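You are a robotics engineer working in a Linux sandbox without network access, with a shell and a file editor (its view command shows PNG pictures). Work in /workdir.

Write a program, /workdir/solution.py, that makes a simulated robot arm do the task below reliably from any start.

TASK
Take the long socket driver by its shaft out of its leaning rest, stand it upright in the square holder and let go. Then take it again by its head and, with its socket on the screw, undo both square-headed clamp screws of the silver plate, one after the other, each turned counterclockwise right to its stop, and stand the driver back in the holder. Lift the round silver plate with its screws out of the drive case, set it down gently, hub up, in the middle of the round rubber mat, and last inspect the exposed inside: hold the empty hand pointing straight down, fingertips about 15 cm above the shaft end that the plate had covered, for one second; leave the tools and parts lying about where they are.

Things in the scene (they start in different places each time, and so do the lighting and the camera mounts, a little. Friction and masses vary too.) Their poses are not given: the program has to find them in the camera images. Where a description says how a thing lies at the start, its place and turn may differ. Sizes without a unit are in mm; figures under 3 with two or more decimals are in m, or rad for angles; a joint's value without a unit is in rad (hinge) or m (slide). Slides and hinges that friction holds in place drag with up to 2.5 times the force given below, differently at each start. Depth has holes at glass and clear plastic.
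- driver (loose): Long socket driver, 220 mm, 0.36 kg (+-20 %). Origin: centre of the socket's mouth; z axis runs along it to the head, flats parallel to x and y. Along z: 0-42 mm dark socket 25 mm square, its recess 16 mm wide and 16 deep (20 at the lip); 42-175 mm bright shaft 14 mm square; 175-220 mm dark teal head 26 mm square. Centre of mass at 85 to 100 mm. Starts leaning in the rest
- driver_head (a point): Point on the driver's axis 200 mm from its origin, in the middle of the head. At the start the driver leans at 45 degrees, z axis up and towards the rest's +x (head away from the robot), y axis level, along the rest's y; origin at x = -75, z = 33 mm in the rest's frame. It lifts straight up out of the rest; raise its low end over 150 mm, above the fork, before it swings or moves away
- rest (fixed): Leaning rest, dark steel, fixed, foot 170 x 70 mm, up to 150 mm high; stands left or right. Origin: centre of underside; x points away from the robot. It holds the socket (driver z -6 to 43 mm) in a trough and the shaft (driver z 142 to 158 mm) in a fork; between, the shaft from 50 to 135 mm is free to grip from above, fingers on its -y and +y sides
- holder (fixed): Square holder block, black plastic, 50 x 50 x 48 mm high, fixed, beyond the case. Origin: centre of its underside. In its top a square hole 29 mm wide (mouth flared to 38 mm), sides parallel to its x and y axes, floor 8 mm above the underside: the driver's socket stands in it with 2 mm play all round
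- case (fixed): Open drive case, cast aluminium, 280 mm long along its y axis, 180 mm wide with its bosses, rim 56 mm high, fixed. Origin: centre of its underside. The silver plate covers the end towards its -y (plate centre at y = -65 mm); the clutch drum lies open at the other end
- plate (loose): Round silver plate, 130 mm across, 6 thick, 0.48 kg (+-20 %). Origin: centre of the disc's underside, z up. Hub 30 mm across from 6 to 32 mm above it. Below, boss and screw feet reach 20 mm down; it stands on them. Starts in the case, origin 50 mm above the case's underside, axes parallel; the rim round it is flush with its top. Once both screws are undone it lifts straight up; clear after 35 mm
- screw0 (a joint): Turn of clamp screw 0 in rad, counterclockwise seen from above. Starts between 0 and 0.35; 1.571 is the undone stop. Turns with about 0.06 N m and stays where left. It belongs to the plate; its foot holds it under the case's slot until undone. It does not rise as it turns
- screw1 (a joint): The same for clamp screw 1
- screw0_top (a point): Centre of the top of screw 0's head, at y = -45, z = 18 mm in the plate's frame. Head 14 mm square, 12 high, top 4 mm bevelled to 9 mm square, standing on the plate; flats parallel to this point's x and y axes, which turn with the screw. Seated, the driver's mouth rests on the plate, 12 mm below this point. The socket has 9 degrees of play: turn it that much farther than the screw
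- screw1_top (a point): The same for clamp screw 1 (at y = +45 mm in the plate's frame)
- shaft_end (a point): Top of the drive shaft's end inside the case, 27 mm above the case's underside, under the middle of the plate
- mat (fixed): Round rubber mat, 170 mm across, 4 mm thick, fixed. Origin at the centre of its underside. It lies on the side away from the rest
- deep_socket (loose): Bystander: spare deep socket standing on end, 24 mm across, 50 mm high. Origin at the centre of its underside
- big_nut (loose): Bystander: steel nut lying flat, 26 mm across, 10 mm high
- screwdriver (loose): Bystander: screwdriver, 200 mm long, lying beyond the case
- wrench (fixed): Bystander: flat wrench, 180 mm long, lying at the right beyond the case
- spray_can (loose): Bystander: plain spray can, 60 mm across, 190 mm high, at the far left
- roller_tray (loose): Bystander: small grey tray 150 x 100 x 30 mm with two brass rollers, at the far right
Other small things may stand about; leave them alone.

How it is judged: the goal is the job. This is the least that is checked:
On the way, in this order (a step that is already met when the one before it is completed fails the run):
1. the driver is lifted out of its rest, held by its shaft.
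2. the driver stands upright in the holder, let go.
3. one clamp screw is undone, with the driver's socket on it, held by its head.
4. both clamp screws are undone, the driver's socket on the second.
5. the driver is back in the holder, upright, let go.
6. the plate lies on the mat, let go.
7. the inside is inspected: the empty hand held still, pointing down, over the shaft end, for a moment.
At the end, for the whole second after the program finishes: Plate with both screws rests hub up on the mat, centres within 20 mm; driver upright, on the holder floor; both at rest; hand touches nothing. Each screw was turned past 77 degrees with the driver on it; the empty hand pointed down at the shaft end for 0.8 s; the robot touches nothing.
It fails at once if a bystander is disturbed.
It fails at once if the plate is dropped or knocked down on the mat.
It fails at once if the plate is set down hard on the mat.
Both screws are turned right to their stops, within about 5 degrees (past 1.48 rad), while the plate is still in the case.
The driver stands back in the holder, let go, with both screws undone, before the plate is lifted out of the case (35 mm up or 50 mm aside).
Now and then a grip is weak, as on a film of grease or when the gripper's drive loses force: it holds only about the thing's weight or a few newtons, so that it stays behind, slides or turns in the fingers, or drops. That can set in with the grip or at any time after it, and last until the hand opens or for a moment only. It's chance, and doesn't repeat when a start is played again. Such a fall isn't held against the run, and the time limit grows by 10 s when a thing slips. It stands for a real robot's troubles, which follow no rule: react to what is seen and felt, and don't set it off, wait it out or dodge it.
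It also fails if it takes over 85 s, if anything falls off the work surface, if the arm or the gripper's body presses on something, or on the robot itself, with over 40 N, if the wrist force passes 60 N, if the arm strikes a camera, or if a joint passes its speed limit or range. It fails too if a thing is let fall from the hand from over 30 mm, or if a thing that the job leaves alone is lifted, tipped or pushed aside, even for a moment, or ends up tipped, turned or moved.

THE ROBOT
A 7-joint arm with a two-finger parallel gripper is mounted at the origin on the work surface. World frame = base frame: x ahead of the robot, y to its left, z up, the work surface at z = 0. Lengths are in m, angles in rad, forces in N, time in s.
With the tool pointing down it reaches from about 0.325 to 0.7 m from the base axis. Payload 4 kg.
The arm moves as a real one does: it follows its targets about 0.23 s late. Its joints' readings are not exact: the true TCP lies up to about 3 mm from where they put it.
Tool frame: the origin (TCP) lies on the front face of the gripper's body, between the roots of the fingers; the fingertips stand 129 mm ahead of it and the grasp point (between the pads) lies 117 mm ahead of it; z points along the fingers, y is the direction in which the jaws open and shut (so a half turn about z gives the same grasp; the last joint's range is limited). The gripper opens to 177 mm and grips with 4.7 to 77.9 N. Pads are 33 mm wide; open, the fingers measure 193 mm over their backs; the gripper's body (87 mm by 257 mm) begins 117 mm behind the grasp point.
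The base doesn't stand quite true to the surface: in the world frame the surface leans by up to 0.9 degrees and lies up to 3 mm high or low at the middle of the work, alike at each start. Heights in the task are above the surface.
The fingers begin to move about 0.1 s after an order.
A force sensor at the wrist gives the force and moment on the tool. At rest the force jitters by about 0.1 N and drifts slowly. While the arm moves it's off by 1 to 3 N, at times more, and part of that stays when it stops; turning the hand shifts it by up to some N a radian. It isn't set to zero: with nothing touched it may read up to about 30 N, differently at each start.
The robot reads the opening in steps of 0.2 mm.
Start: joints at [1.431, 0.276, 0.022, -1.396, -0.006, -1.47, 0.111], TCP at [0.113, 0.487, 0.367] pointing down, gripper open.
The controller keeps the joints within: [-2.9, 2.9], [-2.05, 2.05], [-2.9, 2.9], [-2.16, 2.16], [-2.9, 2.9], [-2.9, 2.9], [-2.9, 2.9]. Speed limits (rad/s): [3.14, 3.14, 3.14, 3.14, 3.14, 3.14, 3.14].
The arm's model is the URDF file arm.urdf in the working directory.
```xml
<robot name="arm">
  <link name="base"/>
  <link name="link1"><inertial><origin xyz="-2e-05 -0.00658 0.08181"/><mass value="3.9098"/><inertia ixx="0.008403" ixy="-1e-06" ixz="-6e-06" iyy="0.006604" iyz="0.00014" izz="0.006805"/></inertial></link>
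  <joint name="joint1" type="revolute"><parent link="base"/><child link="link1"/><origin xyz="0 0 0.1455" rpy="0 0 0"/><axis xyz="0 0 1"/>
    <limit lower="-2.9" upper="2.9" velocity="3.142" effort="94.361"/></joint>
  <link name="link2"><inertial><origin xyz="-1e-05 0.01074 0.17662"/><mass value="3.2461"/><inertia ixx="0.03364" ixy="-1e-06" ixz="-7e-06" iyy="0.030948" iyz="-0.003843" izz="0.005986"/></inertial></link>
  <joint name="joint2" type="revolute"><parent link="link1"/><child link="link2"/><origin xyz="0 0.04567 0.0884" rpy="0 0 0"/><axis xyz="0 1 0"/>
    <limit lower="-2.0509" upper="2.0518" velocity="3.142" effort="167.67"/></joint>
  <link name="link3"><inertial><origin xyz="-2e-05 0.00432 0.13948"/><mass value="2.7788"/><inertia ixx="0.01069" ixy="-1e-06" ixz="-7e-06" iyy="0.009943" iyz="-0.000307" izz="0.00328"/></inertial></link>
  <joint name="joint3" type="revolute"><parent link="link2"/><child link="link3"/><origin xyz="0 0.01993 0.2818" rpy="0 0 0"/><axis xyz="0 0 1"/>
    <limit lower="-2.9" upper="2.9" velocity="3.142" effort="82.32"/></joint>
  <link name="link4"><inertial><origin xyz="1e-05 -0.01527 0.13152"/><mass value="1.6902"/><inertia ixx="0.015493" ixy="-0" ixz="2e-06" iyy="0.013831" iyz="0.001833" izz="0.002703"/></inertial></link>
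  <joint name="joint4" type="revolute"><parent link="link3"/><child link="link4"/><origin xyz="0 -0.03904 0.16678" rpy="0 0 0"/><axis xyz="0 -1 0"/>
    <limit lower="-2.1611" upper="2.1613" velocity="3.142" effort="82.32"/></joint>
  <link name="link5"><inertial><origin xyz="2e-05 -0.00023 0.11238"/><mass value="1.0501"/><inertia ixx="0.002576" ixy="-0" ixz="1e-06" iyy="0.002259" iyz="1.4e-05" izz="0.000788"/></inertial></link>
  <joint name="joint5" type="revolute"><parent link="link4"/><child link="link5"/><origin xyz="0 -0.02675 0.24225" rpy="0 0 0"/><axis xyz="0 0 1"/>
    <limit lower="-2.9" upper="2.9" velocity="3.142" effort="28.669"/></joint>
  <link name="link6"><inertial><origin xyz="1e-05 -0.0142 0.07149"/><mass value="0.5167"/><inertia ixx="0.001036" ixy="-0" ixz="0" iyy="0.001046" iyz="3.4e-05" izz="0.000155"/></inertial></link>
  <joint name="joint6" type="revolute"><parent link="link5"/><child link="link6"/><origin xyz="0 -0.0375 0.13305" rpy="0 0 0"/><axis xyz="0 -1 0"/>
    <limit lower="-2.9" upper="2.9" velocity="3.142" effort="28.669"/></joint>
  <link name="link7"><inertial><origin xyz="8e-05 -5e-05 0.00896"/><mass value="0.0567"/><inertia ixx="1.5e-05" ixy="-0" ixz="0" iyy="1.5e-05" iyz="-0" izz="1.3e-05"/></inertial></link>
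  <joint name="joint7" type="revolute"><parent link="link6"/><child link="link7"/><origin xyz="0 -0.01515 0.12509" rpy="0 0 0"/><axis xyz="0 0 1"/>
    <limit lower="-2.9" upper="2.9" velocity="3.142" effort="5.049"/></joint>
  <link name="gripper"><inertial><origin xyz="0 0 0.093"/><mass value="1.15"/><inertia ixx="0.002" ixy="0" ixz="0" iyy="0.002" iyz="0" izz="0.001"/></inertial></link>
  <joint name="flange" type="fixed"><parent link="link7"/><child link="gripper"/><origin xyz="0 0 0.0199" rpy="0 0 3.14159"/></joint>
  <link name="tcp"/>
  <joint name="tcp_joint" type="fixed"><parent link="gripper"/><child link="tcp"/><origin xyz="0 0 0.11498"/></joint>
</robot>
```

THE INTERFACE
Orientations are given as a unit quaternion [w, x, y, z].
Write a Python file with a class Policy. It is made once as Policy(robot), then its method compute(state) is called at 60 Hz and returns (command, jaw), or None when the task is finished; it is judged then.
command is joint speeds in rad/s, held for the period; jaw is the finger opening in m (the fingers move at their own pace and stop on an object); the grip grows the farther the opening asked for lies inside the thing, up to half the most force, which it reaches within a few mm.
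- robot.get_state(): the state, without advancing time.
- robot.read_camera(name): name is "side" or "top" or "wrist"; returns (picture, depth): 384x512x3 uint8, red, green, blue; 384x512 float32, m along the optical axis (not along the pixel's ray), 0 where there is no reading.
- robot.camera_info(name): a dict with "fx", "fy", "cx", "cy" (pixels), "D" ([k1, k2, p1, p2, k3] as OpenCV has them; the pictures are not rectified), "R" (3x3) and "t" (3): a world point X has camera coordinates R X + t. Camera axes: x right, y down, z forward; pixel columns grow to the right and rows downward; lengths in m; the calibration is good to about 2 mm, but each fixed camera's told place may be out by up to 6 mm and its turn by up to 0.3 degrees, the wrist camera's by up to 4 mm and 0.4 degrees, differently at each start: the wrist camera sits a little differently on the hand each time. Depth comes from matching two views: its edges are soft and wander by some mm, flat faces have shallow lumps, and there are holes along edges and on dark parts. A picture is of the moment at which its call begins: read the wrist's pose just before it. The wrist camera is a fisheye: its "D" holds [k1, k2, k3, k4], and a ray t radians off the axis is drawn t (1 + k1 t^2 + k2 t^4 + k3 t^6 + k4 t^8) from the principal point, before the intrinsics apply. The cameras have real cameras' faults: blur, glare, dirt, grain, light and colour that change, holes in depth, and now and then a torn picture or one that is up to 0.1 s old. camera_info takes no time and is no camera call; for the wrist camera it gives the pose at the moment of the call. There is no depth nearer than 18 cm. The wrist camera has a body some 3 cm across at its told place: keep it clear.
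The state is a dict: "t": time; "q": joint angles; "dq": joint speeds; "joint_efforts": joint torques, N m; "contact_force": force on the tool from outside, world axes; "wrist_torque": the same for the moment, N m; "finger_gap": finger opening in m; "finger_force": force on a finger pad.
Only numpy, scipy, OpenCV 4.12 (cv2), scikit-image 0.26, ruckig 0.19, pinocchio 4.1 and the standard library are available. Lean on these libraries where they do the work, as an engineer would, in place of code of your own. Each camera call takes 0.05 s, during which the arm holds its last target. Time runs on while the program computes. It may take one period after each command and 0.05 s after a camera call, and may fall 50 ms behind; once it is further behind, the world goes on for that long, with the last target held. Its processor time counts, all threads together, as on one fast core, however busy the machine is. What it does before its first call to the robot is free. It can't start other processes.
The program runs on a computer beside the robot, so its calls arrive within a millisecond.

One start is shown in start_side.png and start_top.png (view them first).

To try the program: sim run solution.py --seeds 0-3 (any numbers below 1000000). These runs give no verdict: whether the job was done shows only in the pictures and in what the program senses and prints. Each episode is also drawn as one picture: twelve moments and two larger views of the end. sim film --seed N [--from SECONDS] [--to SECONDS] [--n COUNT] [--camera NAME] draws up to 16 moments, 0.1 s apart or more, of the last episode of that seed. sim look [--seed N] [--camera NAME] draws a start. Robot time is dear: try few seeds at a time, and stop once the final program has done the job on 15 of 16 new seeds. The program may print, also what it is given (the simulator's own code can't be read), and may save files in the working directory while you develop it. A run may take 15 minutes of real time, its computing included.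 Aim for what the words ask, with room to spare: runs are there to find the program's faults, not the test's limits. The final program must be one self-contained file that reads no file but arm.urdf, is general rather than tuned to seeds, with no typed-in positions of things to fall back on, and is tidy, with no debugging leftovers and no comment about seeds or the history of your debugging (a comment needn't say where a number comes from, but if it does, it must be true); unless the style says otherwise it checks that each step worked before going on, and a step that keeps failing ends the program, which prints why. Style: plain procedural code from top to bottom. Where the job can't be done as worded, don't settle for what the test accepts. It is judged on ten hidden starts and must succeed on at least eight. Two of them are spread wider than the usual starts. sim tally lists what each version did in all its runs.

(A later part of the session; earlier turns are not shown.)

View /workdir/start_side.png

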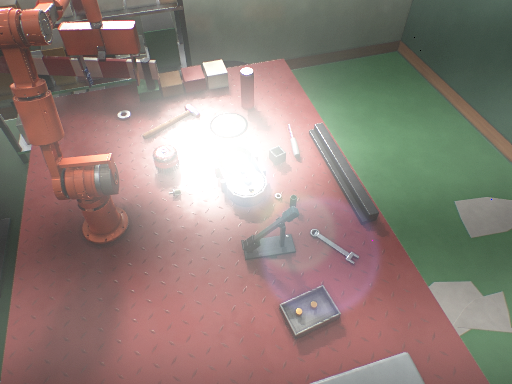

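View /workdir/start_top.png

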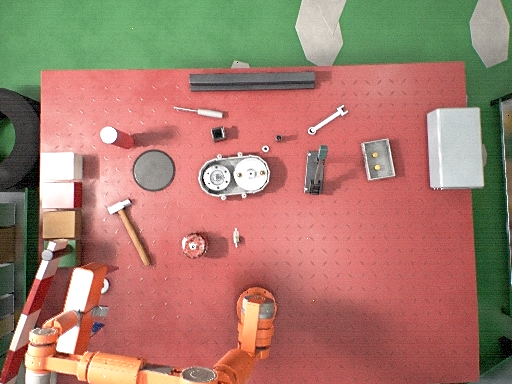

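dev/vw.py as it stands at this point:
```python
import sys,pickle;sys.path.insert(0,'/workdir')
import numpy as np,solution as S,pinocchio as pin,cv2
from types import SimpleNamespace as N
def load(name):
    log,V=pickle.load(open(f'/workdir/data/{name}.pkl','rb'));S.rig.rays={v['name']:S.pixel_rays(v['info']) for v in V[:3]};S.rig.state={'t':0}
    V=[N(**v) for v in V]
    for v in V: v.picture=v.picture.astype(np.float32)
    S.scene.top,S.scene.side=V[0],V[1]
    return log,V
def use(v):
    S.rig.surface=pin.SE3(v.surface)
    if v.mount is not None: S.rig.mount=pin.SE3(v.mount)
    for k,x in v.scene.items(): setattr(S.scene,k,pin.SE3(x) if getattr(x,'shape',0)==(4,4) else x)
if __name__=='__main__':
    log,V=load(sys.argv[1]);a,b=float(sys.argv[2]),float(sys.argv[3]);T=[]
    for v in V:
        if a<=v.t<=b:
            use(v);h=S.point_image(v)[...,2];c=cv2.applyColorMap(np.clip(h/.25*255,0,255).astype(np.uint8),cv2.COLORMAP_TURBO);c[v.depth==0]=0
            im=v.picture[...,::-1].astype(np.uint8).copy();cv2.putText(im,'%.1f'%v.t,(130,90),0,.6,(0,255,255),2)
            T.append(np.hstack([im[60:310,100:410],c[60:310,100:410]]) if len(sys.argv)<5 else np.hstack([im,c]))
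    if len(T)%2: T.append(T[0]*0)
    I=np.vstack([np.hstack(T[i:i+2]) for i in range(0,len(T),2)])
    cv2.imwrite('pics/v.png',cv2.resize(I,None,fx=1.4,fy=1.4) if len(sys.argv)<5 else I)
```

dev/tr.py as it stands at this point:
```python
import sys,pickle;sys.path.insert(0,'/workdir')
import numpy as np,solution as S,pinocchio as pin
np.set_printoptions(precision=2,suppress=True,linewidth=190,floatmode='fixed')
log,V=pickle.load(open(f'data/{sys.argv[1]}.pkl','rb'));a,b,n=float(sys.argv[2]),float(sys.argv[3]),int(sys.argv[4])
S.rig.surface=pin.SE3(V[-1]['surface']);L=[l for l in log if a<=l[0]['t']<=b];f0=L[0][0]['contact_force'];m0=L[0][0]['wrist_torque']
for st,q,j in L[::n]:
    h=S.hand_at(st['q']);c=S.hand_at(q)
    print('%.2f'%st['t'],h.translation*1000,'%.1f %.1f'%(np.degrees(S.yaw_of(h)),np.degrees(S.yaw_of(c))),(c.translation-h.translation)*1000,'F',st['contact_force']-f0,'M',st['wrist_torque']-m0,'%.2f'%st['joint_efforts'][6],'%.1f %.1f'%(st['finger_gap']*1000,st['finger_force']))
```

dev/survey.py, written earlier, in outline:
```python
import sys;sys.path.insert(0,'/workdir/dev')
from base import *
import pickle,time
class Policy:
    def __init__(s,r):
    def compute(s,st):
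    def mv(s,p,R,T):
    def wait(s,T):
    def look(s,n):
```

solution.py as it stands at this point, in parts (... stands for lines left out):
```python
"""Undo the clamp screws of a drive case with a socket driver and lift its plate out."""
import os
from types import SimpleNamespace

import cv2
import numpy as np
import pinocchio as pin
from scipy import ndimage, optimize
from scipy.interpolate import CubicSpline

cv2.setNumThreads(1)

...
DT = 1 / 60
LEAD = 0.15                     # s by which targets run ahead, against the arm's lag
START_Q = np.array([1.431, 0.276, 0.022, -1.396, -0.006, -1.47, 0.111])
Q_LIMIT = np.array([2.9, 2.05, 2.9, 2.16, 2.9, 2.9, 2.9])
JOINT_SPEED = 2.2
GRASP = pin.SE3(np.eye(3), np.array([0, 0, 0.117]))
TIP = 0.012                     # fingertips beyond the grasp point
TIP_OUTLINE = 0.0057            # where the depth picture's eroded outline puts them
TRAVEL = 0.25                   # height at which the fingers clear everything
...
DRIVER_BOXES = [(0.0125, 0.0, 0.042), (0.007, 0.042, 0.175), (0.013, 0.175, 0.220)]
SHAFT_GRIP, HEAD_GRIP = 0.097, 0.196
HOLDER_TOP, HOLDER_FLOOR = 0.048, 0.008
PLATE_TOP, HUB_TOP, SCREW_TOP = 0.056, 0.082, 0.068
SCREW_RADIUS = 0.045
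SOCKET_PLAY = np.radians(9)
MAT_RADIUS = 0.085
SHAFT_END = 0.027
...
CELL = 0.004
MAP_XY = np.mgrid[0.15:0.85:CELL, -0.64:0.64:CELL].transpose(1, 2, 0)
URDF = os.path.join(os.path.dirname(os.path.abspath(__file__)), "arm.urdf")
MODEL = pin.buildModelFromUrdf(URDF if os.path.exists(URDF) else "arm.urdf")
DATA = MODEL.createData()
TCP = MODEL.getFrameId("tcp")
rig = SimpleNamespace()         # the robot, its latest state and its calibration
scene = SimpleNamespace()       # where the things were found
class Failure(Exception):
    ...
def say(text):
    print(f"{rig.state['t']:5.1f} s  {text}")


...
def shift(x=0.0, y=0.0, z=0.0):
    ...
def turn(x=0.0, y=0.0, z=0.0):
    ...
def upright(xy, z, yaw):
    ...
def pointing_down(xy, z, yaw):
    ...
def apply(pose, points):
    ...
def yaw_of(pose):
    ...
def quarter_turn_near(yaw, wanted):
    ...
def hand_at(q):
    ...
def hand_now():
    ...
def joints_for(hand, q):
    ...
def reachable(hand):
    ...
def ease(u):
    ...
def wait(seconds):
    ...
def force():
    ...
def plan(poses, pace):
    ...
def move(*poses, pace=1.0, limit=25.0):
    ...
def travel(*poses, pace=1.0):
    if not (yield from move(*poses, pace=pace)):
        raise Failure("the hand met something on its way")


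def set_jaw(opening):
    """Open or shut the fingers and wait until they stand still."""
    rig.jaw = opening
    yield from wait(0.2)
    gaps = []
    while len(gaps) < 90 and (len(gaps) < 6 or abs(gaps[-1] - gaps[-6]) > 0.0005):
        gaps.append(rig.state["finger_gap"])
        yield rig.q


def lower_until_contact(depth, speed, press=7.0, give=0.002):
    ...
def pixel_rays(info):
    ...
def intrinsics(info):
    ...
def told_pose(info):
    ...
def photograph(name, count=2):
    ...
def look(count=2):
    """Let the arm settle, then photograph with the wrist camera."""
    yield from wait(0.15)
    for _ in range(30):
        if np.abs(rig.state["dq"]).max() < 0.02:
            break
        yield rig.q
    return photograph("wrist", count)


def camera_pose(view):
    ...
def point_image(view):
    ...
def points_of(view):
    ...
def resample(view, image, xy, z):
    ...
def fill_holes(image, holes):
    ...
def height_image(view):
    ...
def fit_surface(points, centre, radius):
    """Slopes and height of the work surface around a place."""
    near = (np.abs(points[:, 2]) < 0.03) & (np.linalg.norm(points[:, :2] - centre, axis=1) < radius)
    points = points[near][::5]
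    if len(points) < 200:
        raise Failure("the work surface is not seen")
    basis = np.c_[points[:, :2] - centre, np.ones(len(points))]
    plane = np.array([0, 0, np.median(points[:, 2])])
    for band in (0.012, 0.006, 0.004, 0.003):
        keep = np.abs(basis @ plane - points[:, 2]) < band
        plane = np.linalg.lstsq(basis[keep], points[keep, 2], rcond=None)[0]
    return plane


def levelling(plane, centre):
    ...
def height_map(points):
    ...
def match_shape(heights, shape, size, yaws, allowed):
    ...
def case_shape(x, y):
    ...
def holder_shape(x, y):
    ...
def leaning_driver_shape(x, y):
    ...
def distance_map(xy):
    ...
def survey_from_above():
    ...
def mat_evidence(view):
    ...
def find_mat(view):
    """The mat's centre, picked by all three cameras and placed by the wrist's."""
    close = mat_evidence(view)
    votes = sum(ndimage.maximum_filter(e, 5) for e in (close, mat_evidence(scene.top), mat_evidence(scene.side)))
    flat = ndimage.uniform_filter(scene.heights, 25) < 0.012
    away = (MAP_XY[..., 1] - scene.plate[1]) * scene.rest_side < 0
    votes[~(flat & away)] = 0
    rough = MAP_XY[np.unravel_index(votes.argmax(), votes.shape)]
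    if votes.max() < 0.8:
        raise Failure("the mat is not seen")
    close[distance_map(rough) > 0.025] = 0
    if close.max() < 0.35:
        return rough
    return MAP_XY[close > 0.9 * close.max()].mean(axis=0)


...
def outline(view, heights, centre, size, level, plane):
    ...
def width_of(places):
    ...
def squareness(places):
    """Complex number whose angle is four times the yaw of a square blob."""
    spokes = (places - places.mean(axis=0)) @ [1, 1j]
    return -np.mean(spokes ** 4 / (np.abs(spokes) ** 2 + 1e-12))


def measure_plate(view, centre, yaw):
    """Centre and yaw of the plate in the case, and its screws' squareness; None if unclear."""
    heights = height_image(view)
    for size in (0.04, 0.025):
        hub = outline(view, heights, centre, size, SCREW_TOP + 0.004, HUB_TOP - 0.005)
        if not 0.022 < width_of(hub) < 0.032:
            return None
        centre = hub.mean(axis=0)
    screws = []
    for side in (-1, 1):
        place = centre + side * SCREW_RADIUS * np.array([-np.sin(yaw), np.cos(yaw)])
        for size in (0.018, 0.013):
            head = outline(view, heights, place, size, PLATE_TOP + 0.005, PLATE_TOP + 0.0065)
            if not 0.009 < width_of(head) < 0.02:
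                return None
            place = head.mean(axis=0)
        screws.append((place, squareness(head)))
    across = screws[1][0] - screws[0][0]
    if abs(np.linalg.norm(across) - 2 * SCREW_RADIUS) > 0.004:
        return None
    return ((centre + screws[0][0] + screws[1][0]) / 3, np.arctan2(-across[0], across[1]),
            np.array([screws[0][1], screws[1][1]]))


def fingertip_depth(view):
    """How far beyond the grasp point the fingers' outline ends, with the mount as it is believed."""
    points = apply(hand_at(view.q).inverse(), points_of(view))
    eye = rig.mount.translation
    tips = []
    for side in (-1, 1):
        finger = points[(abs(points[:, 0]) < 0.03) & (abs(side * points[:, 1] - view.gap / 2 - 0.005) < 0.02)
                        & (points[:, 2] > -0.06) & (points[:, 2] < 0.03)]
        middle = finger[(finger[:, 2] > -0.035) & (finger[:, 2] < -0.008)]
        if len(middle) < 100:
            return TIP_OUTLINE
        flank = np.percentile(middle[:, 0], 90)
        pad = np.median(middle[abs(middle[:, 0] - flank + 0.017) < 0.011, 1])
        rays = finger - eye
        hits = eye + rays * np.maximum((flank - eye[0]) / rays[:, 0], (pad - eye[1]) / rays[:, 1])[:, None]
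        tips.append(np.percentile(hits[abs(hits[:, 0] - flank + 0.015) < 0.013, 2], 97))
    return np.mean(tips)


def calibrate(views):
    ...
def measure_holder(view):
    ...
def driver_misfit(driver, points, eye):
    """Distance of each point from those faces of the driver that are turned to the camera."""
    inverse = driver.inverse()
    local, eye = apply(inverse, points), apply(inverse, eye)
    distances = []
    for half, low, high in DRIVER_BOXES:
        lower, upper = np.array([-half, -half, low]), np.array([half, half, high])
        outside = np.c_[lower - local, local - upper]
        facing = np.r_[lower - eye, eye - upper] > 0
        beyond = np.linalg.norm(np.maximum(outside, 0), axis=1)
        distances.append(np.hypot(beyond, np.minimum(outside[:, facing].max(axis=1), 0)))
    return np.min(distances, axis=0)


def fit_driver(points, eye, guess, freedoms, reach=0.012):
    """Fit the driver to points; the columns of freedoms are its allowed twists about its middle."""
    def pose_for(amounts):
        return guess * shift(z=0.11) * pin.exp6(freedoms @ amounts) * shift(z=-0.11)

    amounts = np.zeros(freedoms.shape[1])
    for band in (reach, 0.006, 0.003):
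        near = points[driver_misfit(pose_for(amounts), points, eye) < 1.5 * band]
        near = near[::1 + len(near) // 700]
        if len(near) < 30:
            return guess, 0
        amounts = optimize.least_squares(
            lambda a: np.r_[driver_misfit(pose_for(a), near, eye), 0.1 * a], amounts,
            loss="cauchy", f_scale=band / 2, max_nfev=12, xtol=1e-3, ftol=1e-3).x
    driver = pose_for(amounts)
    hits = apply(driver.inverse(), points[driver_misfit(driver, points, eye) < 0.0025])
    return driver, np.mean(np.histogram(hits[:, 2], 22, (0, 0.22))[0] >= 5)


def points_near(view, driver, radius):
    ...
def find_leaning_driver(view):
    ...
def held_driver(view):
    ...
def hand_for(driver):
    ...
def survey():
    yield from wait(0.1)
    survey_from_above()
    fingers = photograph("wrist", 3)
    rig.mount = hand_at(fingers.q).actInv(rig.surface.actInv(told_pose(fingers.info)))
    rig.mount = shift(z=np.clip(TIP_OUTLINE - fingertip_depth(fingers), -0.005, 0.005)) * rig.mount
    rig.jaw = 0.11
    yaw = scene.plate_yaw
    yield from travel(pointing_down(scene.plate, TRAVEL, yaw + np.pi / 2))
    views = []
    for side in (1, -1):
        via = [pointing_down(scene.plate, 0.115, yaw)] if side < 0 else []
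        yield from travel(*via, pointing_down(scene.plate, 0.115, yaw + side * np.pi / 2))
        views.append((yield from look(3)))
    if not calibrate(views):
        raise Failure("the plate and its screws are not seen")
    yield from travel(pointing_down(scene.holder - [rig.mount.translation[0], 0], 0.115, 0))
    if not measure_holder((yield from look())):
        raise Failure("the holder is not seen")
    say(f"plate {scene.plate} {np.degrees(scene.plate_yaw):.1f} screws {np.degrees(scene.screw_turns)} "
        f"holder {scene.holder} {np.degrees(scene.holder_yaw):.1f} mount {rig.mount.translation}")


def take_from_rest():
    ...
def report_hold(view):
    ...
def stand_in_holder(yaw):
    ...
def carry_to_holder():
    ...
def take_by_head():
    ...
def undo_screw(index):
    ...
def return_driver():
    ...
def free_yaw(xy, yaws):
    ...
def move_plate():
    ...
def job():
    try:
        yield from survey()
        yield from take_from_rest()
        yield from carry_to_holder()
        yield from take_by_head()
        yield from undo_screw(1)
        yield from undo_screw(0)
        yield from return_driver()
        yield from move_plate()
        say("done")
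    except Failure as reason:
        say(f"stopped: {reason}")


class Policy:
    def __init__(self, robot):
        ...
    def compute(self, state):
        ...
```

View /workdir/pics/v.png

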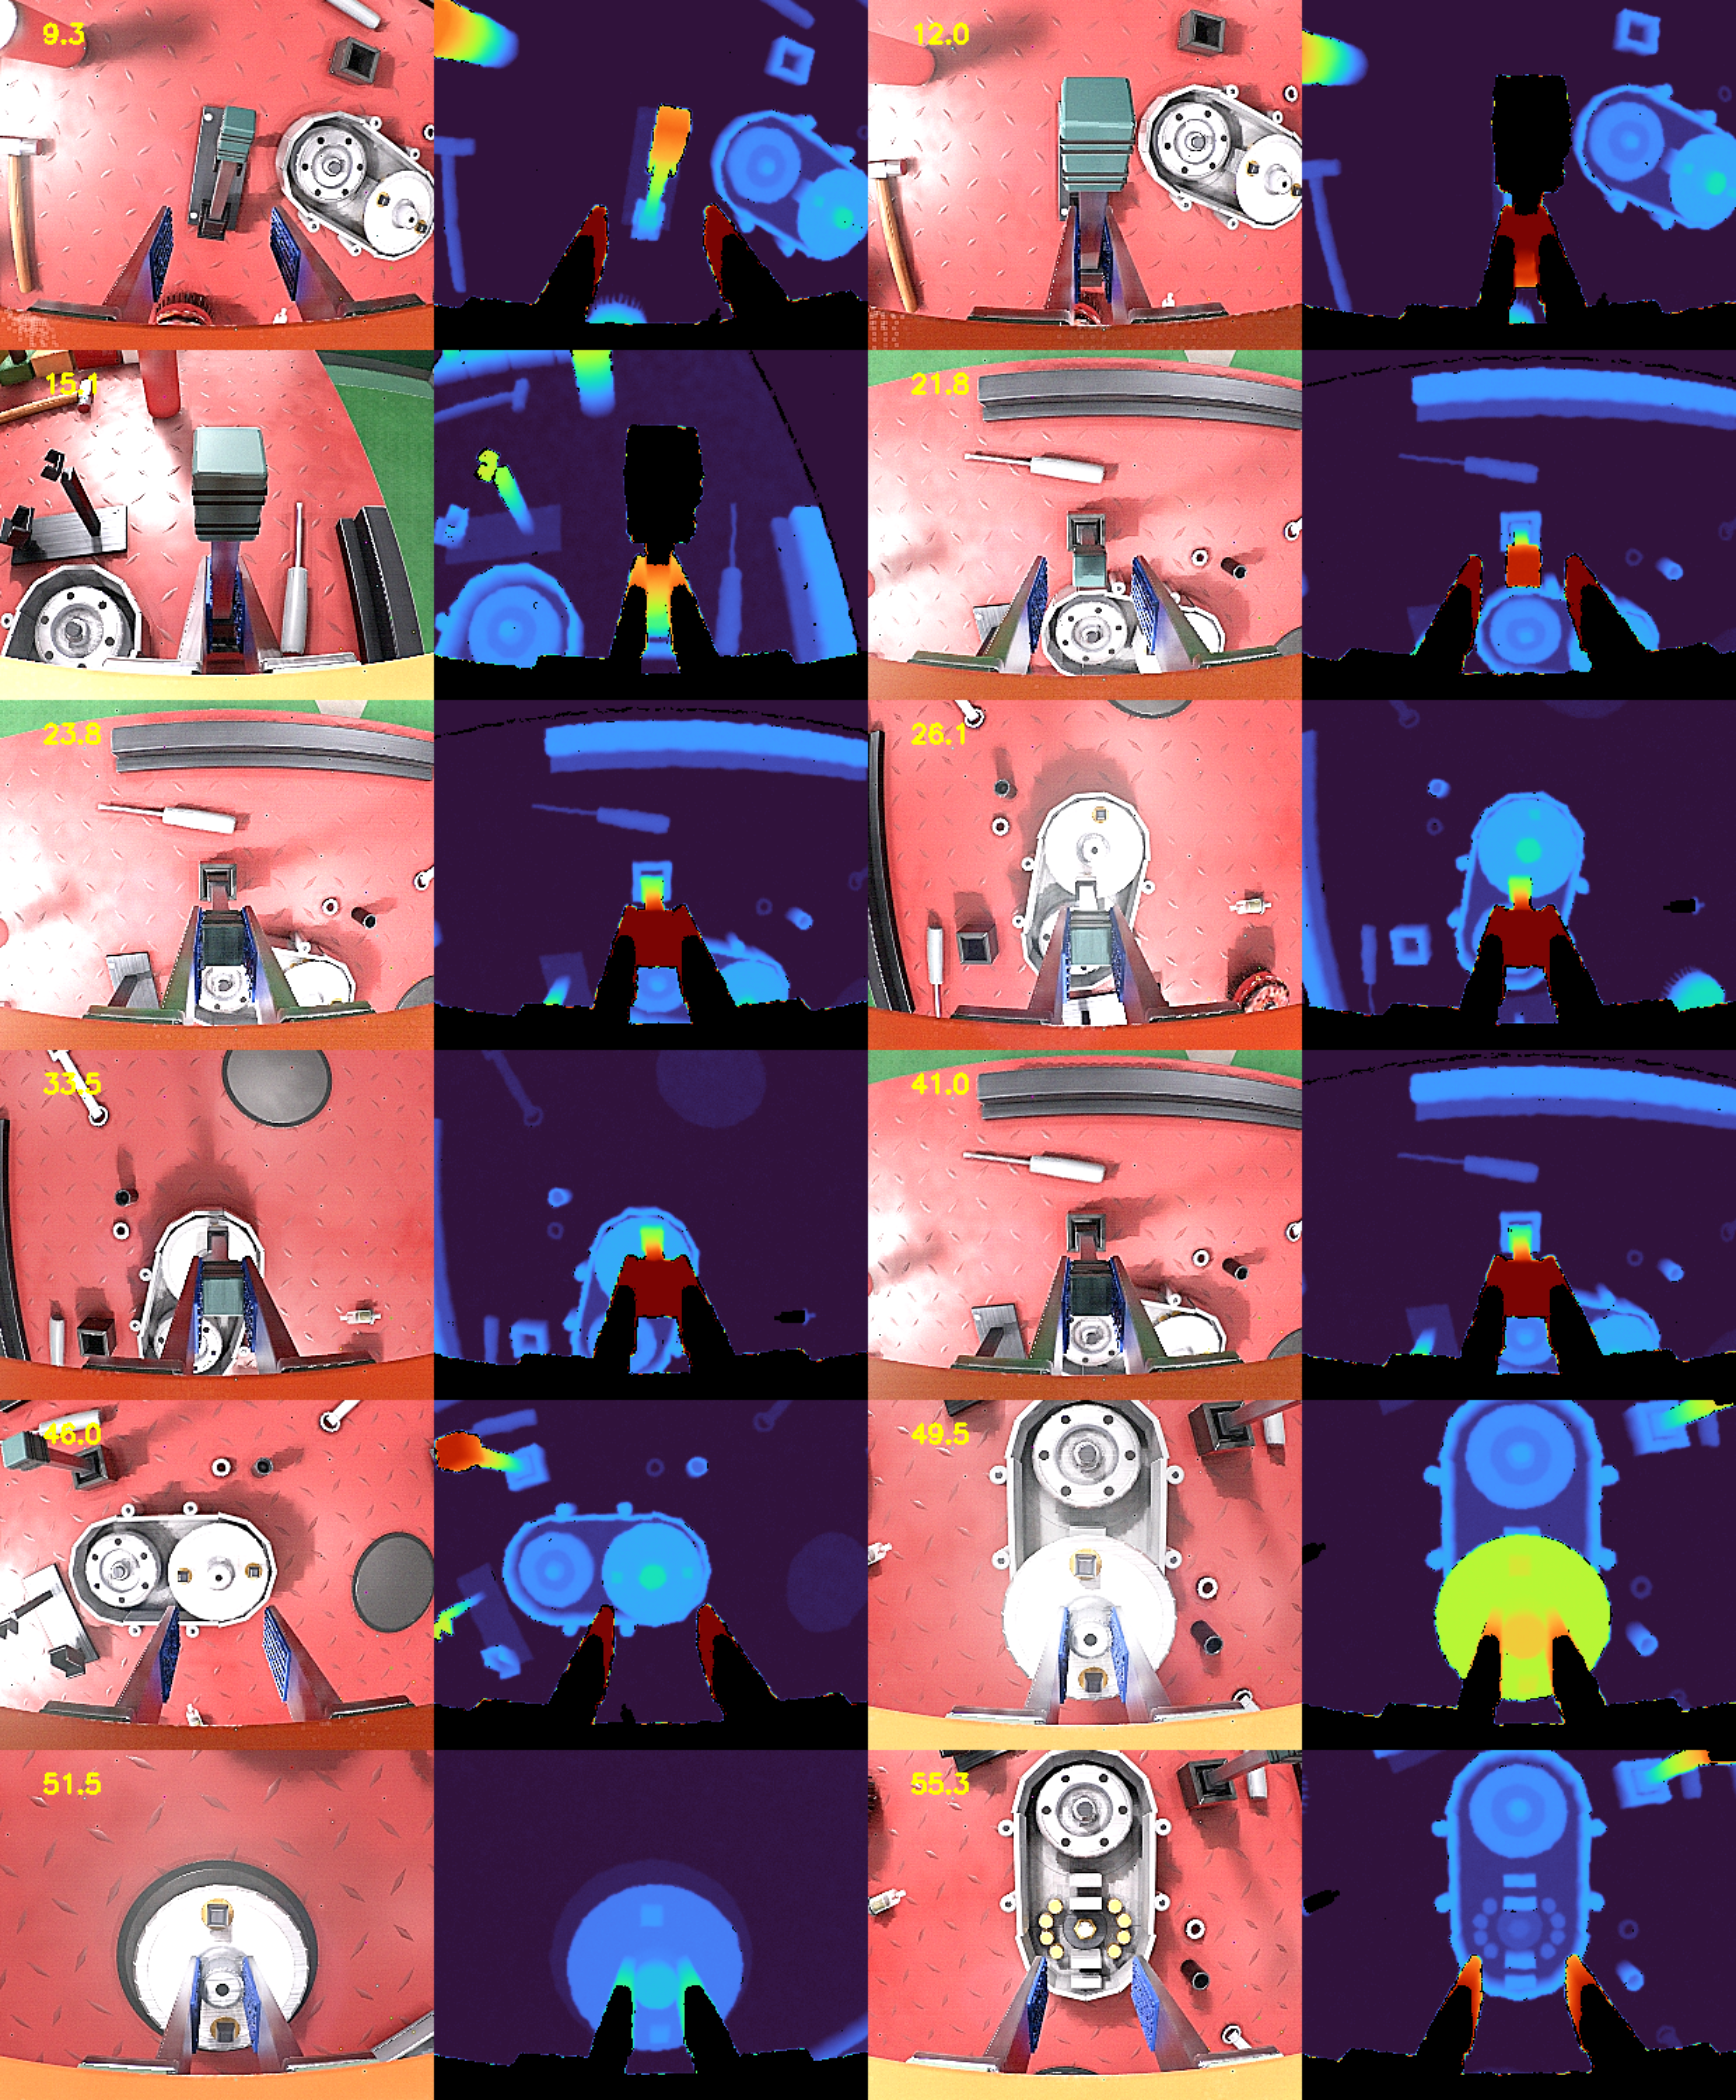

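```bash
cd /workdir; cat > dev/t6.py <<'E'
import sys,time;sys.path.insert(0,'dev')
from vw import *
np.set_printoptions(precision=1,suppress=True)
log,V=load('L0')
for v in V:
    use(v)
    if 45<v.t<47:
        r=S.measure_plate(v,S.scene.plate,S.scene.plate_yaw);print(r[0]*1000,np.degrees(r[1]),np.degrees(np.angle(r[2])/4))
    if 49<v.t<52:
        h=S.hand_at(v.q);H=S.height_image(v);dz=h.translation[2]-.073
        S.rig.surface=S.rig.surface*S.shift(z=dz)
        H=S.height_image(v);y=S.yaw_of(h);P=[]
        for s in (1,-1):
            o=S.outline(v,H,h.translation[:2]+s*.045*np.array([np.cos(y),np.sin(y)]),.012,.061,.0625);P.append(o.mean(0))
            print(v.t,S.width_of(o),np.degrees(S.quarter_turn_near(np.angle(S.squareness(o))/4-y,0)))
        d=P[0]-P[1];print(np.degrees(np.arctan2(d[1],d[0])-y))
    if 11<v.t<16 or 23<v.t<27:
        t0=S.scene.in_hand.copy()
        for dx,dz,a in [(0,0,0),(.004,0,0),(0,.006,0),(0,-.006,0),(0,0,.05),(0,0,-.05),(0,-.012,.15),(0,.005,-.15),(0,0,.3)]:
            S.scene.in_hand=S.shift(dx,0,dz)*S.turn(y=a)*t0;t=time.time()
            p,c=S.held_driver(v);d=t0.actInv(p);print('%.0f'%v.t,(dx,dz,a),d.translation*1000,np.degrees(pin.log3(d.rotation))[1].round(1),round(c,2),round(time.time()-t,2))
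E
python dev/t6.py; python dev/tr.py L0 35.7 39.2 6 | cut -c1-150
```

```text
12 (0, 0, 0) [-0.3 -0.   0.5] 0.2 0.68 0.04
12 (0.004, 0, 0) [-0.3 -0.   0.5] 0.2 0.68 0.03
12 (0, 0.006, 0) [-0.3 -0.   0.5] 0.2 0.68 0.03
12 (0, -0.006, 0) [-0.3 -0.   0.5] 0.2 0.68 0.03
12 (0, 0, 0.05) [-0.3 -0.   0.5] 0.2 0.68 0.03
12 (0, 0, -0.05) [-0.3 -0.   0.5] 0.2 0.68 0.03
12 (0, -0.012, 0.15) [-0.3 -0.   0.5] 0.2 0.68 0.03
12 (0, 0.005, -0.15) [-0.3 -0.   0.5] 0.2 0.68 0.03
12 (0, 0, 0.3) [-0.3 -0.   0.5] 0.2 0.68 0.03
15 (0, 0, 0) [-0.5  0.  -0.1] 0.2 0.68 0.03
15 (0.004, 0, 0) [-0.4  0.  -0.1] 0.1 0.68 0.03
15 (0, 0.006, 0) [ -7.7   0.2 -34.6] 2.9 0.68 0.03
15 (0, -0.006, 0) [-0.6  0.  -0.2] 0.2 0.68 0.04
15 (0, 0, 0.05) [-0.6  0.  -0.2] 0.2 0.68 0.04
15 (0, 0, -0.05) [ -7.8   0.2 -32.9] 3.0 0.68 0.03
15 (0, -0.012, 0.15) [-0.4  0.   0.1] 0.1 0.68 0.03
15 (0, 0.005, -0.15) [ -8.4   0.2 -32.9] 3.2 0.64 0.03
15 (0, 0, 0.3) [-0.4  0.   0.1] 0.1 0.68 0.03
24 (0, 0, 0) [-1.2 -0.   0.9] 0.1 0.95 0.02
24 (0.004, 0, 0) [-1.2  0.   0.9] 0.1 0.95 0.02
24 (0, 0.006, 0) [-1.2  0.   0.9] 0.1 0.95 0.03
24 (0, -0.006, 0) [-1.2  0.   0.9] 0.1 0.95 0.02
24 (0, 0, 0.05) [-1.2 -0.   0.9] 0.1 0.95 0.03
24 (0, 0, -0.05) [-1.2 -0.   0.9] 0.1 0.95 0.03
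24 (0, -0.012, 0.15) [-1.2 -0.   0.9] 0.1 0.95 0.03
24 (0, 0.005, -0.15) [-1.2 -0.   0.9] 0.1 0.95 0.03
24 (0, 0, 0.3) [-1.2 -0.   0.9] 0.1 0.95 0.03
26 (0, 0, 0) [-0.8 -0.   1. ] -0.0 0.95 0.02
26 (0.004, 0, 0) [-0.8 -0.   1. ] -0.0 0.95 0.02
26 (0, 0.006, 0) [-0.8  0.   1. ] -0.0 0.95 0.03
26 (0, -0.006, 0) [-0.8 -0.   1. ] -0.0 0.95 0.03
26 (0, 0, 0.05) [-0.8 -0.   1. ] -0.0 0.95 0.02
26 (0, 0, -0.05) [-0.8 -0.   1. ] -0.0 0.95 0.03
26 (0, -0.012, 0.15) [16.8  0.   1.7] -5.0 0.36 0.03
26 (0, 0.005, -0.15) [-0.8 -0.   1. ] -0.0 0.95 0.03
26 (0, 0, 0.3) [-0.8  0.   1. ] -0.0 0.95 0.03
[517.1 -21.5] -9.902729767710555 [-13.6 -16.9]
49.5 0.014924811556599301 0.15787855724498273
49.5 0.0155 -1.8596856768312982
3.950442866741125
51.5 0.0150996688705415 -0.6620805108813186
51.5 0.015740076238697193 -0.7880478424288514
3.8704541966578456
35.70 [510.23 -66.96 250.81] -88.8 -88.8 [-0.01  0.03  0.35] F [0.00 0.00 0.00] M [0.00 0.00 0.00] 0.15 25.9 38.9
35.80 [510.23 -66.93 250.81] -88.8 -88.8 [-0.02  0.00  0.35] F [ 0.15 -0.07  0.12] M [-0.05  0.01 -0.00] 0.15 25.9 38.9
35.90 [510.23 -66.93 250.81] -88.8 -88.6 [-0.01  0.00  0.35] F [ 0.07 -0.09  0.16] M [-0.03  0.02  0.01] 0.12 25.9 38.9
36.00 [510.24 -66.94 250.81] -88.6 -87.1 [-0.01  0.01  0.36] F [ 0.37 -0.11  0.15] M [-0.04 -0.06 -0.08] -0.24 25.9 38.9
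36.10 [510.53 -66.95 250.83] -87.0 -83.8 [-0.27  0.02  0.36] F [-0.01 -0.25 -0.79] M [-0.05  0.13 -0.09] -0.24 25.9 38.9
36.20 [510.79 -67.07 250.84] -83.5 -78.3 [-0.48  0.14  0.39] F [-1.24 -0.32 -1.81] M [ 0.04  0.20 -0.10] -0.26 25.9 38.9
36.30 [511.19 -67.08 250.85] -77.8 -70.9 [-0.82  0.14  0.43] F [ 0.58 -1.42 -3.02] M [-0.26 -0.03 -0.10] -0.27 25.9 38.9
36.40 [511.56 -67.09 250.86] -70.1 -62.0 [-1.10  0.16  0.48] F [ 0.40  1.26 -4.77] M [-0.26 -0.17 -0.18] -0.37 25.9 38.9
36.50 [511.71 -67.00 250.86] -61.0 -52.3 [-1.16  0.07  0.54] F [ 1.87 -1.27 -4.16] M [-0.38 -0.23 -0.19] -0.37 25.9 38.9
36.60 [511.85 -66.95 250.88] -51.1 -42.5 [-1.21  0.02  0.59] F [ 2.10  0.84 -5.46] M [-0.44 -0.32 -0.25] -0.36 25.9 38.9
36.70 [512.00 -66.91 250.89] -41.2 -33.5 [-1.28 -0.02  0.64] F [ 1.23 -0.39 -5.54] M [-0.47 -0.41 -0.24] -0.35 25.9 38.9
36.80 [512.14 -66.87 250.91] -32.2 -25.8 [-1.34 -0.06  0.68] F [ 1.86 -0.20 -5.80] M [-0.48 -0.48 -0.26] -0.35 25.9 38.9
36.90 [512.26 -66.84 250.92] -24.5 -20.0 [-1.42 -0.09  0.70] F [ 2.45 -0.04 -5.82] M [-0.48 -0.54 -0.27] -0.33 25.9 38.9
37.00 [512.36 -66.82 250.93] -18.9 -16.3 [-1.48 -0.11  0.72] F [ 3.17 -0.21 -4.99] M [-0.48 -0.58 -0.29] -0.34 25.9 38.9
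37.10 [512.39 -66.81 250.92] -15.4 -14.5 [-1.49 -0.12  0.74] F [ 2.31 -0.49 -4.57] M [-0.46 -0.65 -0.31] -0.32 25.9 38.9
37.20 [512.33 -66.78 250.93] -13.9 -14.2 [-1.44 -0.15  0.73] F [ 2.62 -0.50 -5.30] M [-0.55 -0.75 -0.32] -0.32 25.9 38.9
37.30 [512.17 -66.81 250.96] -13.7 -14.1 [-1.27 -0.12  0.70] F [ 3.01 -0.46 -7.44] M [-0.67 -0.88 -0.31] -0.23 25.9 38.9
37.40 [511.90 -66.86 250.98] -13.7 -13.7 [-1.00 -0.07  0.68] F [ 3.70 -0.52 -8.98] M [-0.73 -1.11 -0.29] 0.04 25.9 38.9
37.50 [511.68 -66.91 251.01] -13.5 -12.7 [-0.78 -0.02  0.65] F [  4.35  -1.03 -10.60] M [-0.76 -1.25 -0.32] -0.31 25.9 38.9
37.60 [511.38 -66.81 251.02] -12.5 -11.1 [-0.48 -0.12  0.64] F [  3.13  -0.02 -11.30] M [-0.61 -0.98 -0.31] -0.32 25.9 38.9
37.70 [511.20 -66.77 251.03] -10.9 -9.0 [-0.30 -0.16  0.63] F [  3.81  -0.35 -11.25] M [-0.59 -0.99 -0.32] -0.31 25.9 38.9
37.80 [511.11 -66.77 251.03] -8.8 -6.6 [-0.22 -0.16  0.63] F [  3.39   0.19 -10.81] M [-0.59 -1.11 -0.33] -0.31 25.9 38.9
37.90 [511.04 -66.77 251.02] -6.4 -4.3 [-0.14 -0.16  0.64] F [ 3.44 -0.30 -8.74] M [-0.57 -1.25 -0.32] -0.32 25.9 38.9
38.00 [510.97 -66.77 251.01] -4.1 -2.4 [-0.07 -0.16  0.65] F [ 4.45  0.90 -9.13] M [-0.54 -1.36 -0.34] -0.32 25.9 38.9
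38.10 [510.91 -66.77 251.00] -2.1 -0.9 [-0.01 -0.16  0.66] F [ 4.39  0.25 -6.96] M [-0.51 -1.44 -0.35] -0.32 25.9 38.9
38.20 [510.86 -66.78 250.98] -0.7 -0.1 [ 0.04 -0.15  0.68] F [ 4.28  0.44 -6.26] M [-0.47 -1.48 -0.36] -0.32 25.9 38.9
38.30 [510.91 -66.78 251.01] 0.1 0.1 [-0.01 -0.15  0.65] F [ 4.25  0.72 -8.30] M [-0.48 -1.38 -0.36] -0.32 25.9 38.9
38.40 [510.81 -66.76 251.04] 0.3 0.2 [ 0.08 -0.17  0.62] F [  4.43   0.41 -10.02] M [-0.50 -1.49 -0.35] -0.30 25.9 38.9
38.50 [510.18 -66.69 251.03] 0.3 0.2 [ 0.72 -0.24  0.62] F [  3.49   0.76 -10.52] M [-0.38 -1.14 -0.32] -0.13 25.9 38.9
38.60 [510.01 -66.68 251.05] 0.3 0.2 [ 0.89 -0.25  0.61] F [  3.37   0.92 -12.25] M [-0.38 -1.07 -0.31] 0.05 25.9 38.9
38.70 [510.01 -66.68 251.07] 0.2 -0.0 [ 0.88 -0.25  0.59] F [  3.60   0.80 -13.47] M [-0.43 -1.04 -0.31] 0.06 25.9 38.9
38.80 [510.03 -66.72 251.09] -0.2 -2.7 [ 0.87 -0.21  0.56] F [  3.98   0.62 -13.91] M [-0.55 -0.97 -0.27] 0.11 25.9 38.9
38.90 [510.06 -67.00 251.21] -3.1 -7.7 [0.84 0.07 0.45] F [  2.57  -0.43 -12.86] M [-0.57 -0.82 -0.22] 0.15 25.9 38.9
39.00 [510.09 -66.97 251.45] -8.1 -11.5 [0.81 0.04 0.21] F [  2.41   1.07 -12.70] M [-0.34 -0.42 -0.17] 0.15 25.9 38.9
39.10 [510.01 -66.64 251.65] -11.7 -12.1 [ 0.89 -0.29  0.02] F [  1.44   1.11 -13.04] M [-0.32 -0.23 -0.16] 0.14 25.9 38.9
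39.20 [510.07 -66.35 251.74] -12.6 -12.1 [ 0.83 -0.58  2.86] F [  1.14   1.02 -13.19] M [-0.29 -0.12 -0.15] 0.15 25.9 38.9
```

```bash
cd /workdir; cat > solution.py <<'E'
"""Undo the clamp screws of a drive case with a socket driver and lift its plate out.

The top camera gives rough places and the wrist camera's depth exact ones. Poses are in a frame
that lies in the work surface; a hand pose has its origin at the grasp point. Every function that
takes time is a generator that yields one joint target per control period.
"""
import itertools
import os
from types import SimpleNamespace

import cv2
import numpy as np
import pinocchio as pin
from scipy import ndimage, optimize
from scipy.interpolate import CubicSpline

cv2.setNumThreads(1)

# The robot
DT = 1 / 60
LEAD = 0.14                     # s by which the targets run ahead, against the arm's lag
START_Q = np.array([1.431, 0.276, 0.022, -1.396, -0.006, -1.47, 0.111])
Q_LIMIT = np.array([2.9, 2.05, 2.9, 2.16, 2.9, 2.9, 2.9])
JOINT_SPEED = 2.2
GRASP = pin.SE3(np.eye(3), np.array([0, 0, 0.117]))
TIP = 0.012                     # fingertips beyond the grasp point
TIP_OUTLINE = 0.0057            # where their outline ends in a depth picture, whose edges are worn
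FIRM_GRIP = 30.0                # N on a pad
HAND_BOXES = [((-0.044, -0.129, -0.24), (0.044, 0.129, -0.117)),    # gripper's body
              ((0.0, -0.025, -0.24), (0.11, 0.025, -0.185)),        # camera
              ((-0.065, -0.065, -0.45), (0.065, 0.065, -0.24)),     # wrist
              ((-0.017, -0.05, -0.117), (0.017, 0.05, -0.04))]      # fingers' roots
FINGERTIP_BOX = ((-0.017, -0.03, -0.04), (0.017, 0.03, TIP))
TRAVEL = 0.25                   # hand height that clears everything but a standing driver
LOOKOUT = 0.31                  # hand height that clears a driver standing on the plate

# The parts
DRIVER_BOXES = [(0.0125, 0.0, 0.042), (0.007, 0.042, 0.175), (0.013, 0.175, 0.220)]  # half width, from, to
DRIVER_LENGTH, SHAFT_WIDTH, HEAD_WIDTH, HUB_WIDTH = 0.220, 0.014, 0.026, 0.030
SHAFT_GRIP, HEAD_GRIP = 0.097, 0.194
HOLDER_TOP, HOLDER_FLOOR = 0.048, 0.008
PLATE_TOP, SCREW_TOP, HUB_TOP = 0.056, 0.068, 0.082
PLATE_TOP_ON_MAT = 0.030
SCREW_RADIUS = 0.045
SOCKET_PLAY = np.radians(9)
MAT_RADIUS = 0.085
SHAFT_END = 0.027
CARRY = 0.105                   # height of the socket's mouth over the case

# The map of the work area
CELL = 0.004
MAP_XY = np.mgrid[0.15:0.9:CELL, -0.64:0.64:CELL].transpose(1, 2, 0)

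URDF = os.path.join(os.path.dirname(os.path.abspath(__file__)), "arm.urdf")
MODEL = pin.buildModelFromUrdf(URDF if os.path.exists(URDF) else "arm.urdf")
DATA = MODEL.createData()
TCP = MODEL.getFrameId("tcp")

rig = SimpleNamespace()         # the robot, its latest state and its calibration
scene = SimpleNamespace()       # where the things were found, and how far the job has got


class Failure(Exception):
    """The job cannot go on."""


class Slip(Exception):
    """The thing is not, or not firmly, in the hand: let go, find it and take it again."""


def say(text):
    print(f"{rig.state['t']:5.1f} s  {text}")


# ================================================================ geometry
def shift(x=0.0, y=0.0, z=0.0):
    return pin.SE3(np.eye(3), np.array([x, y, z], float))


def turn(x=0.0, y=0.0, z=0.0):
    return pin.SE3(pin.exp3(np.array([x, y, z], float)), np.zeros(3))


def upright(xy, z, yaw):
    return shift(*xy, z) * turn(z=yaw)


def pointing_down(xy, z, yaw):
    return upright(xy, z, yaw) * turn(x=np.pi)


def pointing_along(origin, axis):
    """The pose at origin whose z runs along axis and whose y is level."""
    return shift(*origin) * turn(z=np.arctan2(axis[1], axis[0])) * turn(y=np.arccos(np.clip(axis[2], -1, 1)))


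def at_height(pose, z):
    return shift(z=z - pose.translation[2]) * pose


def apply(pose, points):
    return np.asarray(points) @ pose.rotation.T + pose.translation


def yaw_of(pose):
    return np.arctan2(pose.rotation[1, 0], pose.rotation[0, 0])


def bearing(xy):
    return np.arctan2(xy[1], xy[0])


def nearest_alike(angle, wanted, period=np.pi / 2):
    """The angle nearest to wanted that differs from angle by whole periods."""
    return wanted + (angle - wanted + period / 2) % period - period / 2


def length(vectors):
    return np.linalg.norm(vectors, axis=-1)


def hand_at(q):
    pin.framesForwardKinematics(MODEL, DATA, q)
    return rig.surface.actInv(DATA.oMf[TCP] * GRASP)


def hand_now():
    return hand_at(rig.state["q"])


def hand_for(thing):
    """The hand pose that brings the held thing to a pose."""
    return thing * scene.in_hand.inverse()


def joints_for(hand, q):
    """Joint angles near q for a hand pose, joint 3 left as it is; None if there are none."""
    goal = rig.surface * hand * GRASP.inverse()
    q = q.copy()
    for _ in range(40):
        jac = pin.computeFrameJacobian(MODEL, DATA, q, TCP, pin.LOCAL_WORLD_ALIGNED)
        tcp = pin.updateFramePlacement(MODEL, DATA, TCP)
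        error = np.r_[goal.translation - tcp.translation, pin.log3(goal.rotation @ tcp.rotation.T)]
        if np.abs(error).max() < 1e-6:
            return q if np.all(np.abs(q) < Q_LIMIT - 0.03) else None
        jac[:, 2] = 0
        change = jac.T @ np.linalg.solve(jac @ jac.T + 1e-6 * np.eye(6), error)
        q += change / max(1, np.abs(change).max() / 0.3)
    return None


def easy_joints(hand):
    """Joint angles for a pose with elbow and wrist well off their limits; None if there are none."""
    base = bearing(hand.translation)
    yaw = bearing(hand.rotation[:, 1]) + np.pi / 2
    q = joints_for(hand, np.r_[base, START_Q[1:6], nearest_alike(base - yaw, 0, 2 * np.pi)])
    if q is not None and -2.08 < q[3] < -0.4 and q[5] < -0.3 and np.abs(q).max() < 2.75:
        return q
    return None


def reachable(*hands):
    return all(easy_joints(hand) is not None for hand in hands)


def clearance(hand, obstacles, boxes=HAND_BOXES):
    """Least distance of the hand from obstacle points as it comes straight down to a pose."""
    least = np.inf
    for above in (0, 0.03, 0.07):
        local = apply((shift(z=above) * hand).inverse(), obstacles)
        for low, high in boxes:
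            least = min(least, length(local - np.clip(local, low, high)).min(initial=np.inf))
    return least


# ================================================================ motion
def step(q):
    """Take one period to go to q, and notice if the held thing has left the fingers."""
    if q is None:
        raise Failure("the hand is at the end of its reach")
    yield q
    if rig.held and rig.state["finger_gap"] < rig.held - 0.005:
        raise Slip("it slid out of the fingers")


def wait(seconds):
    for _ in range(round(seconds / DT)):
        yield from step(rig.q)


def force(samples=3):
    return np.mean([state["contact_force"] for state in rig.recent[-samples:]], axis=0)


def twist_torque():
    """Torque with which the hand turns its load counterclockwise, sensor offset included."""
    return -np.mean([state["wrist_torque"][2] for state in rig.recent[-3:]])


def grip_is_weak():
    return max(state["finger_force"] for state in rig.recent[-3:]) < FIRM_GRIP


def ease(u):
    u = np.clip(u, 0, 1)
    return u ** 3 * (10 - 15 * u + 6 * u * u)


def plan_leg(q, goal):
    """Joint path, and its time, along a straight line; high up the joints may go their own way."""
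    start = hand_at(q)
    way, spin = goal.translation - start.translation, pin.log3(goal.rotation @ start.rotation.T)
    shares = np.linspace(0, 1, 13)
    path = [q]
    for share in shares[1:]:
        if path[-1] is not None:
            between = pin.SE3(pin.exp3(share * spin) @ start.rotation, start.translation + share * way)
            path.append(joints_for(between, path[-1]))
    easy = easy_joints(goal)
    if easy is not None and min(start.translation[2], goal.translation[2]) > 0.2:
        if path[-1] is None or np.abs(path[-1] - easy).max() > 0.1:
            path = np.linspace(q, easy, len(shares))
    if path[-1] is None:
        raise Failure(f"the hand cannot reach {goal.translation.round(3)}")
    spline = CubicSpline(shares, np.array(path) - q)
    fastest = np.abs(spline(ease(shares), 1) * (30 * (shares * (1 - shares)) ** 2)[:, None]).max()
    return spline, max(0.25 + 1.6 * length(way) ** 0.6, 0.25 + 0.6 * length(spin) ** 0.8, fastest / JOINT_SPEED)


def plan(poses, pace):
    """Joint targets, one per period, through poses, with the corners rounded."""
    q, legs, end, previous = rig.q, [], 0.0, 0.0
    for pose in poses:
        spline, span = plan_leg(q, pose)
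        span /= pace
        begin = end - 0.4 * min(span, previous)
        legs.append((spline, begin, span))
        q, end, previous = q + spline(1), begin + span, span
    times = np.arange(DT, end + DT, DT)
    return rig.q + sum(spline(ease((times - begin) / span)) for spline, begin, span in legs)


def move(*poses, pace=1.0, limit=25.0, stop=lambda: False):
    """Move the hand through poses; False if limit newtons, or stop, ended the move early."""
    tare = force()
    for q in plan(poses, pace):
        yield from step(q)
        if length(force() - tare) > limit or stop():
            rig.q = rig.state["q"]
            return False
    return True


def travel(*poses, pace=1.0):
    if not (yield from move(*poses, pace=pace)):
        raise Failure("the hand met something on its way")


def set_jaw(opening):
    """Open or shut the fingers and wait until they stand still."""
    rig.held, rig.jaw = None, opening
    yield from wait(0.3)
    for _ in range(60):
        if abs(rig.recent[-1]["finger_gap"] - rig.recent[-4]["finger_gap"]) < 0.0005:
            break
        yield from step(rig.q)


def grip(width):
    yield from set_jaw(0)
    if not width - 0.003 < rig.state["finger_gap"] < 1.45 * width:
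        raise Slip("the fingers did not close on it")
    rig.held = width


def lift(height, pace):
    """Lift the held thing straight up; put it back if it sticks, or the grip weakens at the start."""
    start = hand_at(rig.q)

    def fails_early():
        return grip_is_weak() and hand_now().translation[2] < start.translation[2] + 0.03

    if not (yield from move(shift(z=height) * start, pace=pace, limit=22, stop=fails_early)):
        reason = "the grip is weak" if grip_is_weak() else "it sticks"
        yield from wait(0.1)
        yield from move(start, limit=12 if grip_is_weak() else 40)
        raise Slip(reason)


def lower_until_contact(depth, speed, give):
    """Lower the hand by at most depth, giving way sideways; True if its load then stands on something."""
    tare = force(6)
    hand = hand_at(rig.q)
    floor, rate = hand.translation[2] - depth, 0.0
    while hand.translation[2] > floor:
        felt = force() - tare
        if felt[2] > 7 or length(felt) > 20:
            rig.q = joints_for(at_height(hand, hand_now().translation[2]), rig.q)
            yield from wait(0.1)
            return True
        side = felt[:2] * max(0, 1 - 2.0 / (length(felt[:2]) + 1e-9))
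        rate = min(rate + 0.25 * DT, speed if hand.translation[2] > floor + 0.014 else min(speed, 0.018))
        hand = shift(*(give * side * DT), -rate * DT) * hand
        yield from step(joints_for(hand, rig.q))
    return False


def back_away(height):
    """Draw the open fingers back, then rise as near to height as the arm can."""
    clear = hand_at(rig.q) * shift(z=-0.05)
    if joints_for(clear, rig.q) is None:
        clear = hand_at(rig.q)
    heights = [z for z in np.arange(height, clear.translation[2], -0.01) if reachable(at_height(clear, z))]
    return [clear] + [at_height(clear, z) for z in heights[:1]]


# ================================================================ cameras
def intrinsics(info):
    return np.array([[info["fx"], 0, info["cx"]], [0, info["fy"], info["cy"]], [0, 0, 1]])


def pixel_rays(info):
    rows, columns = np.mgrid[:384, :512]
    pixels = np.dstack([columns, rows]).reshape(-1, 1, 2).astype(float)
    undistort = cv2.fisheye.undistortPoints if len(info["D"]) == 4 else cv2.undistortPoints
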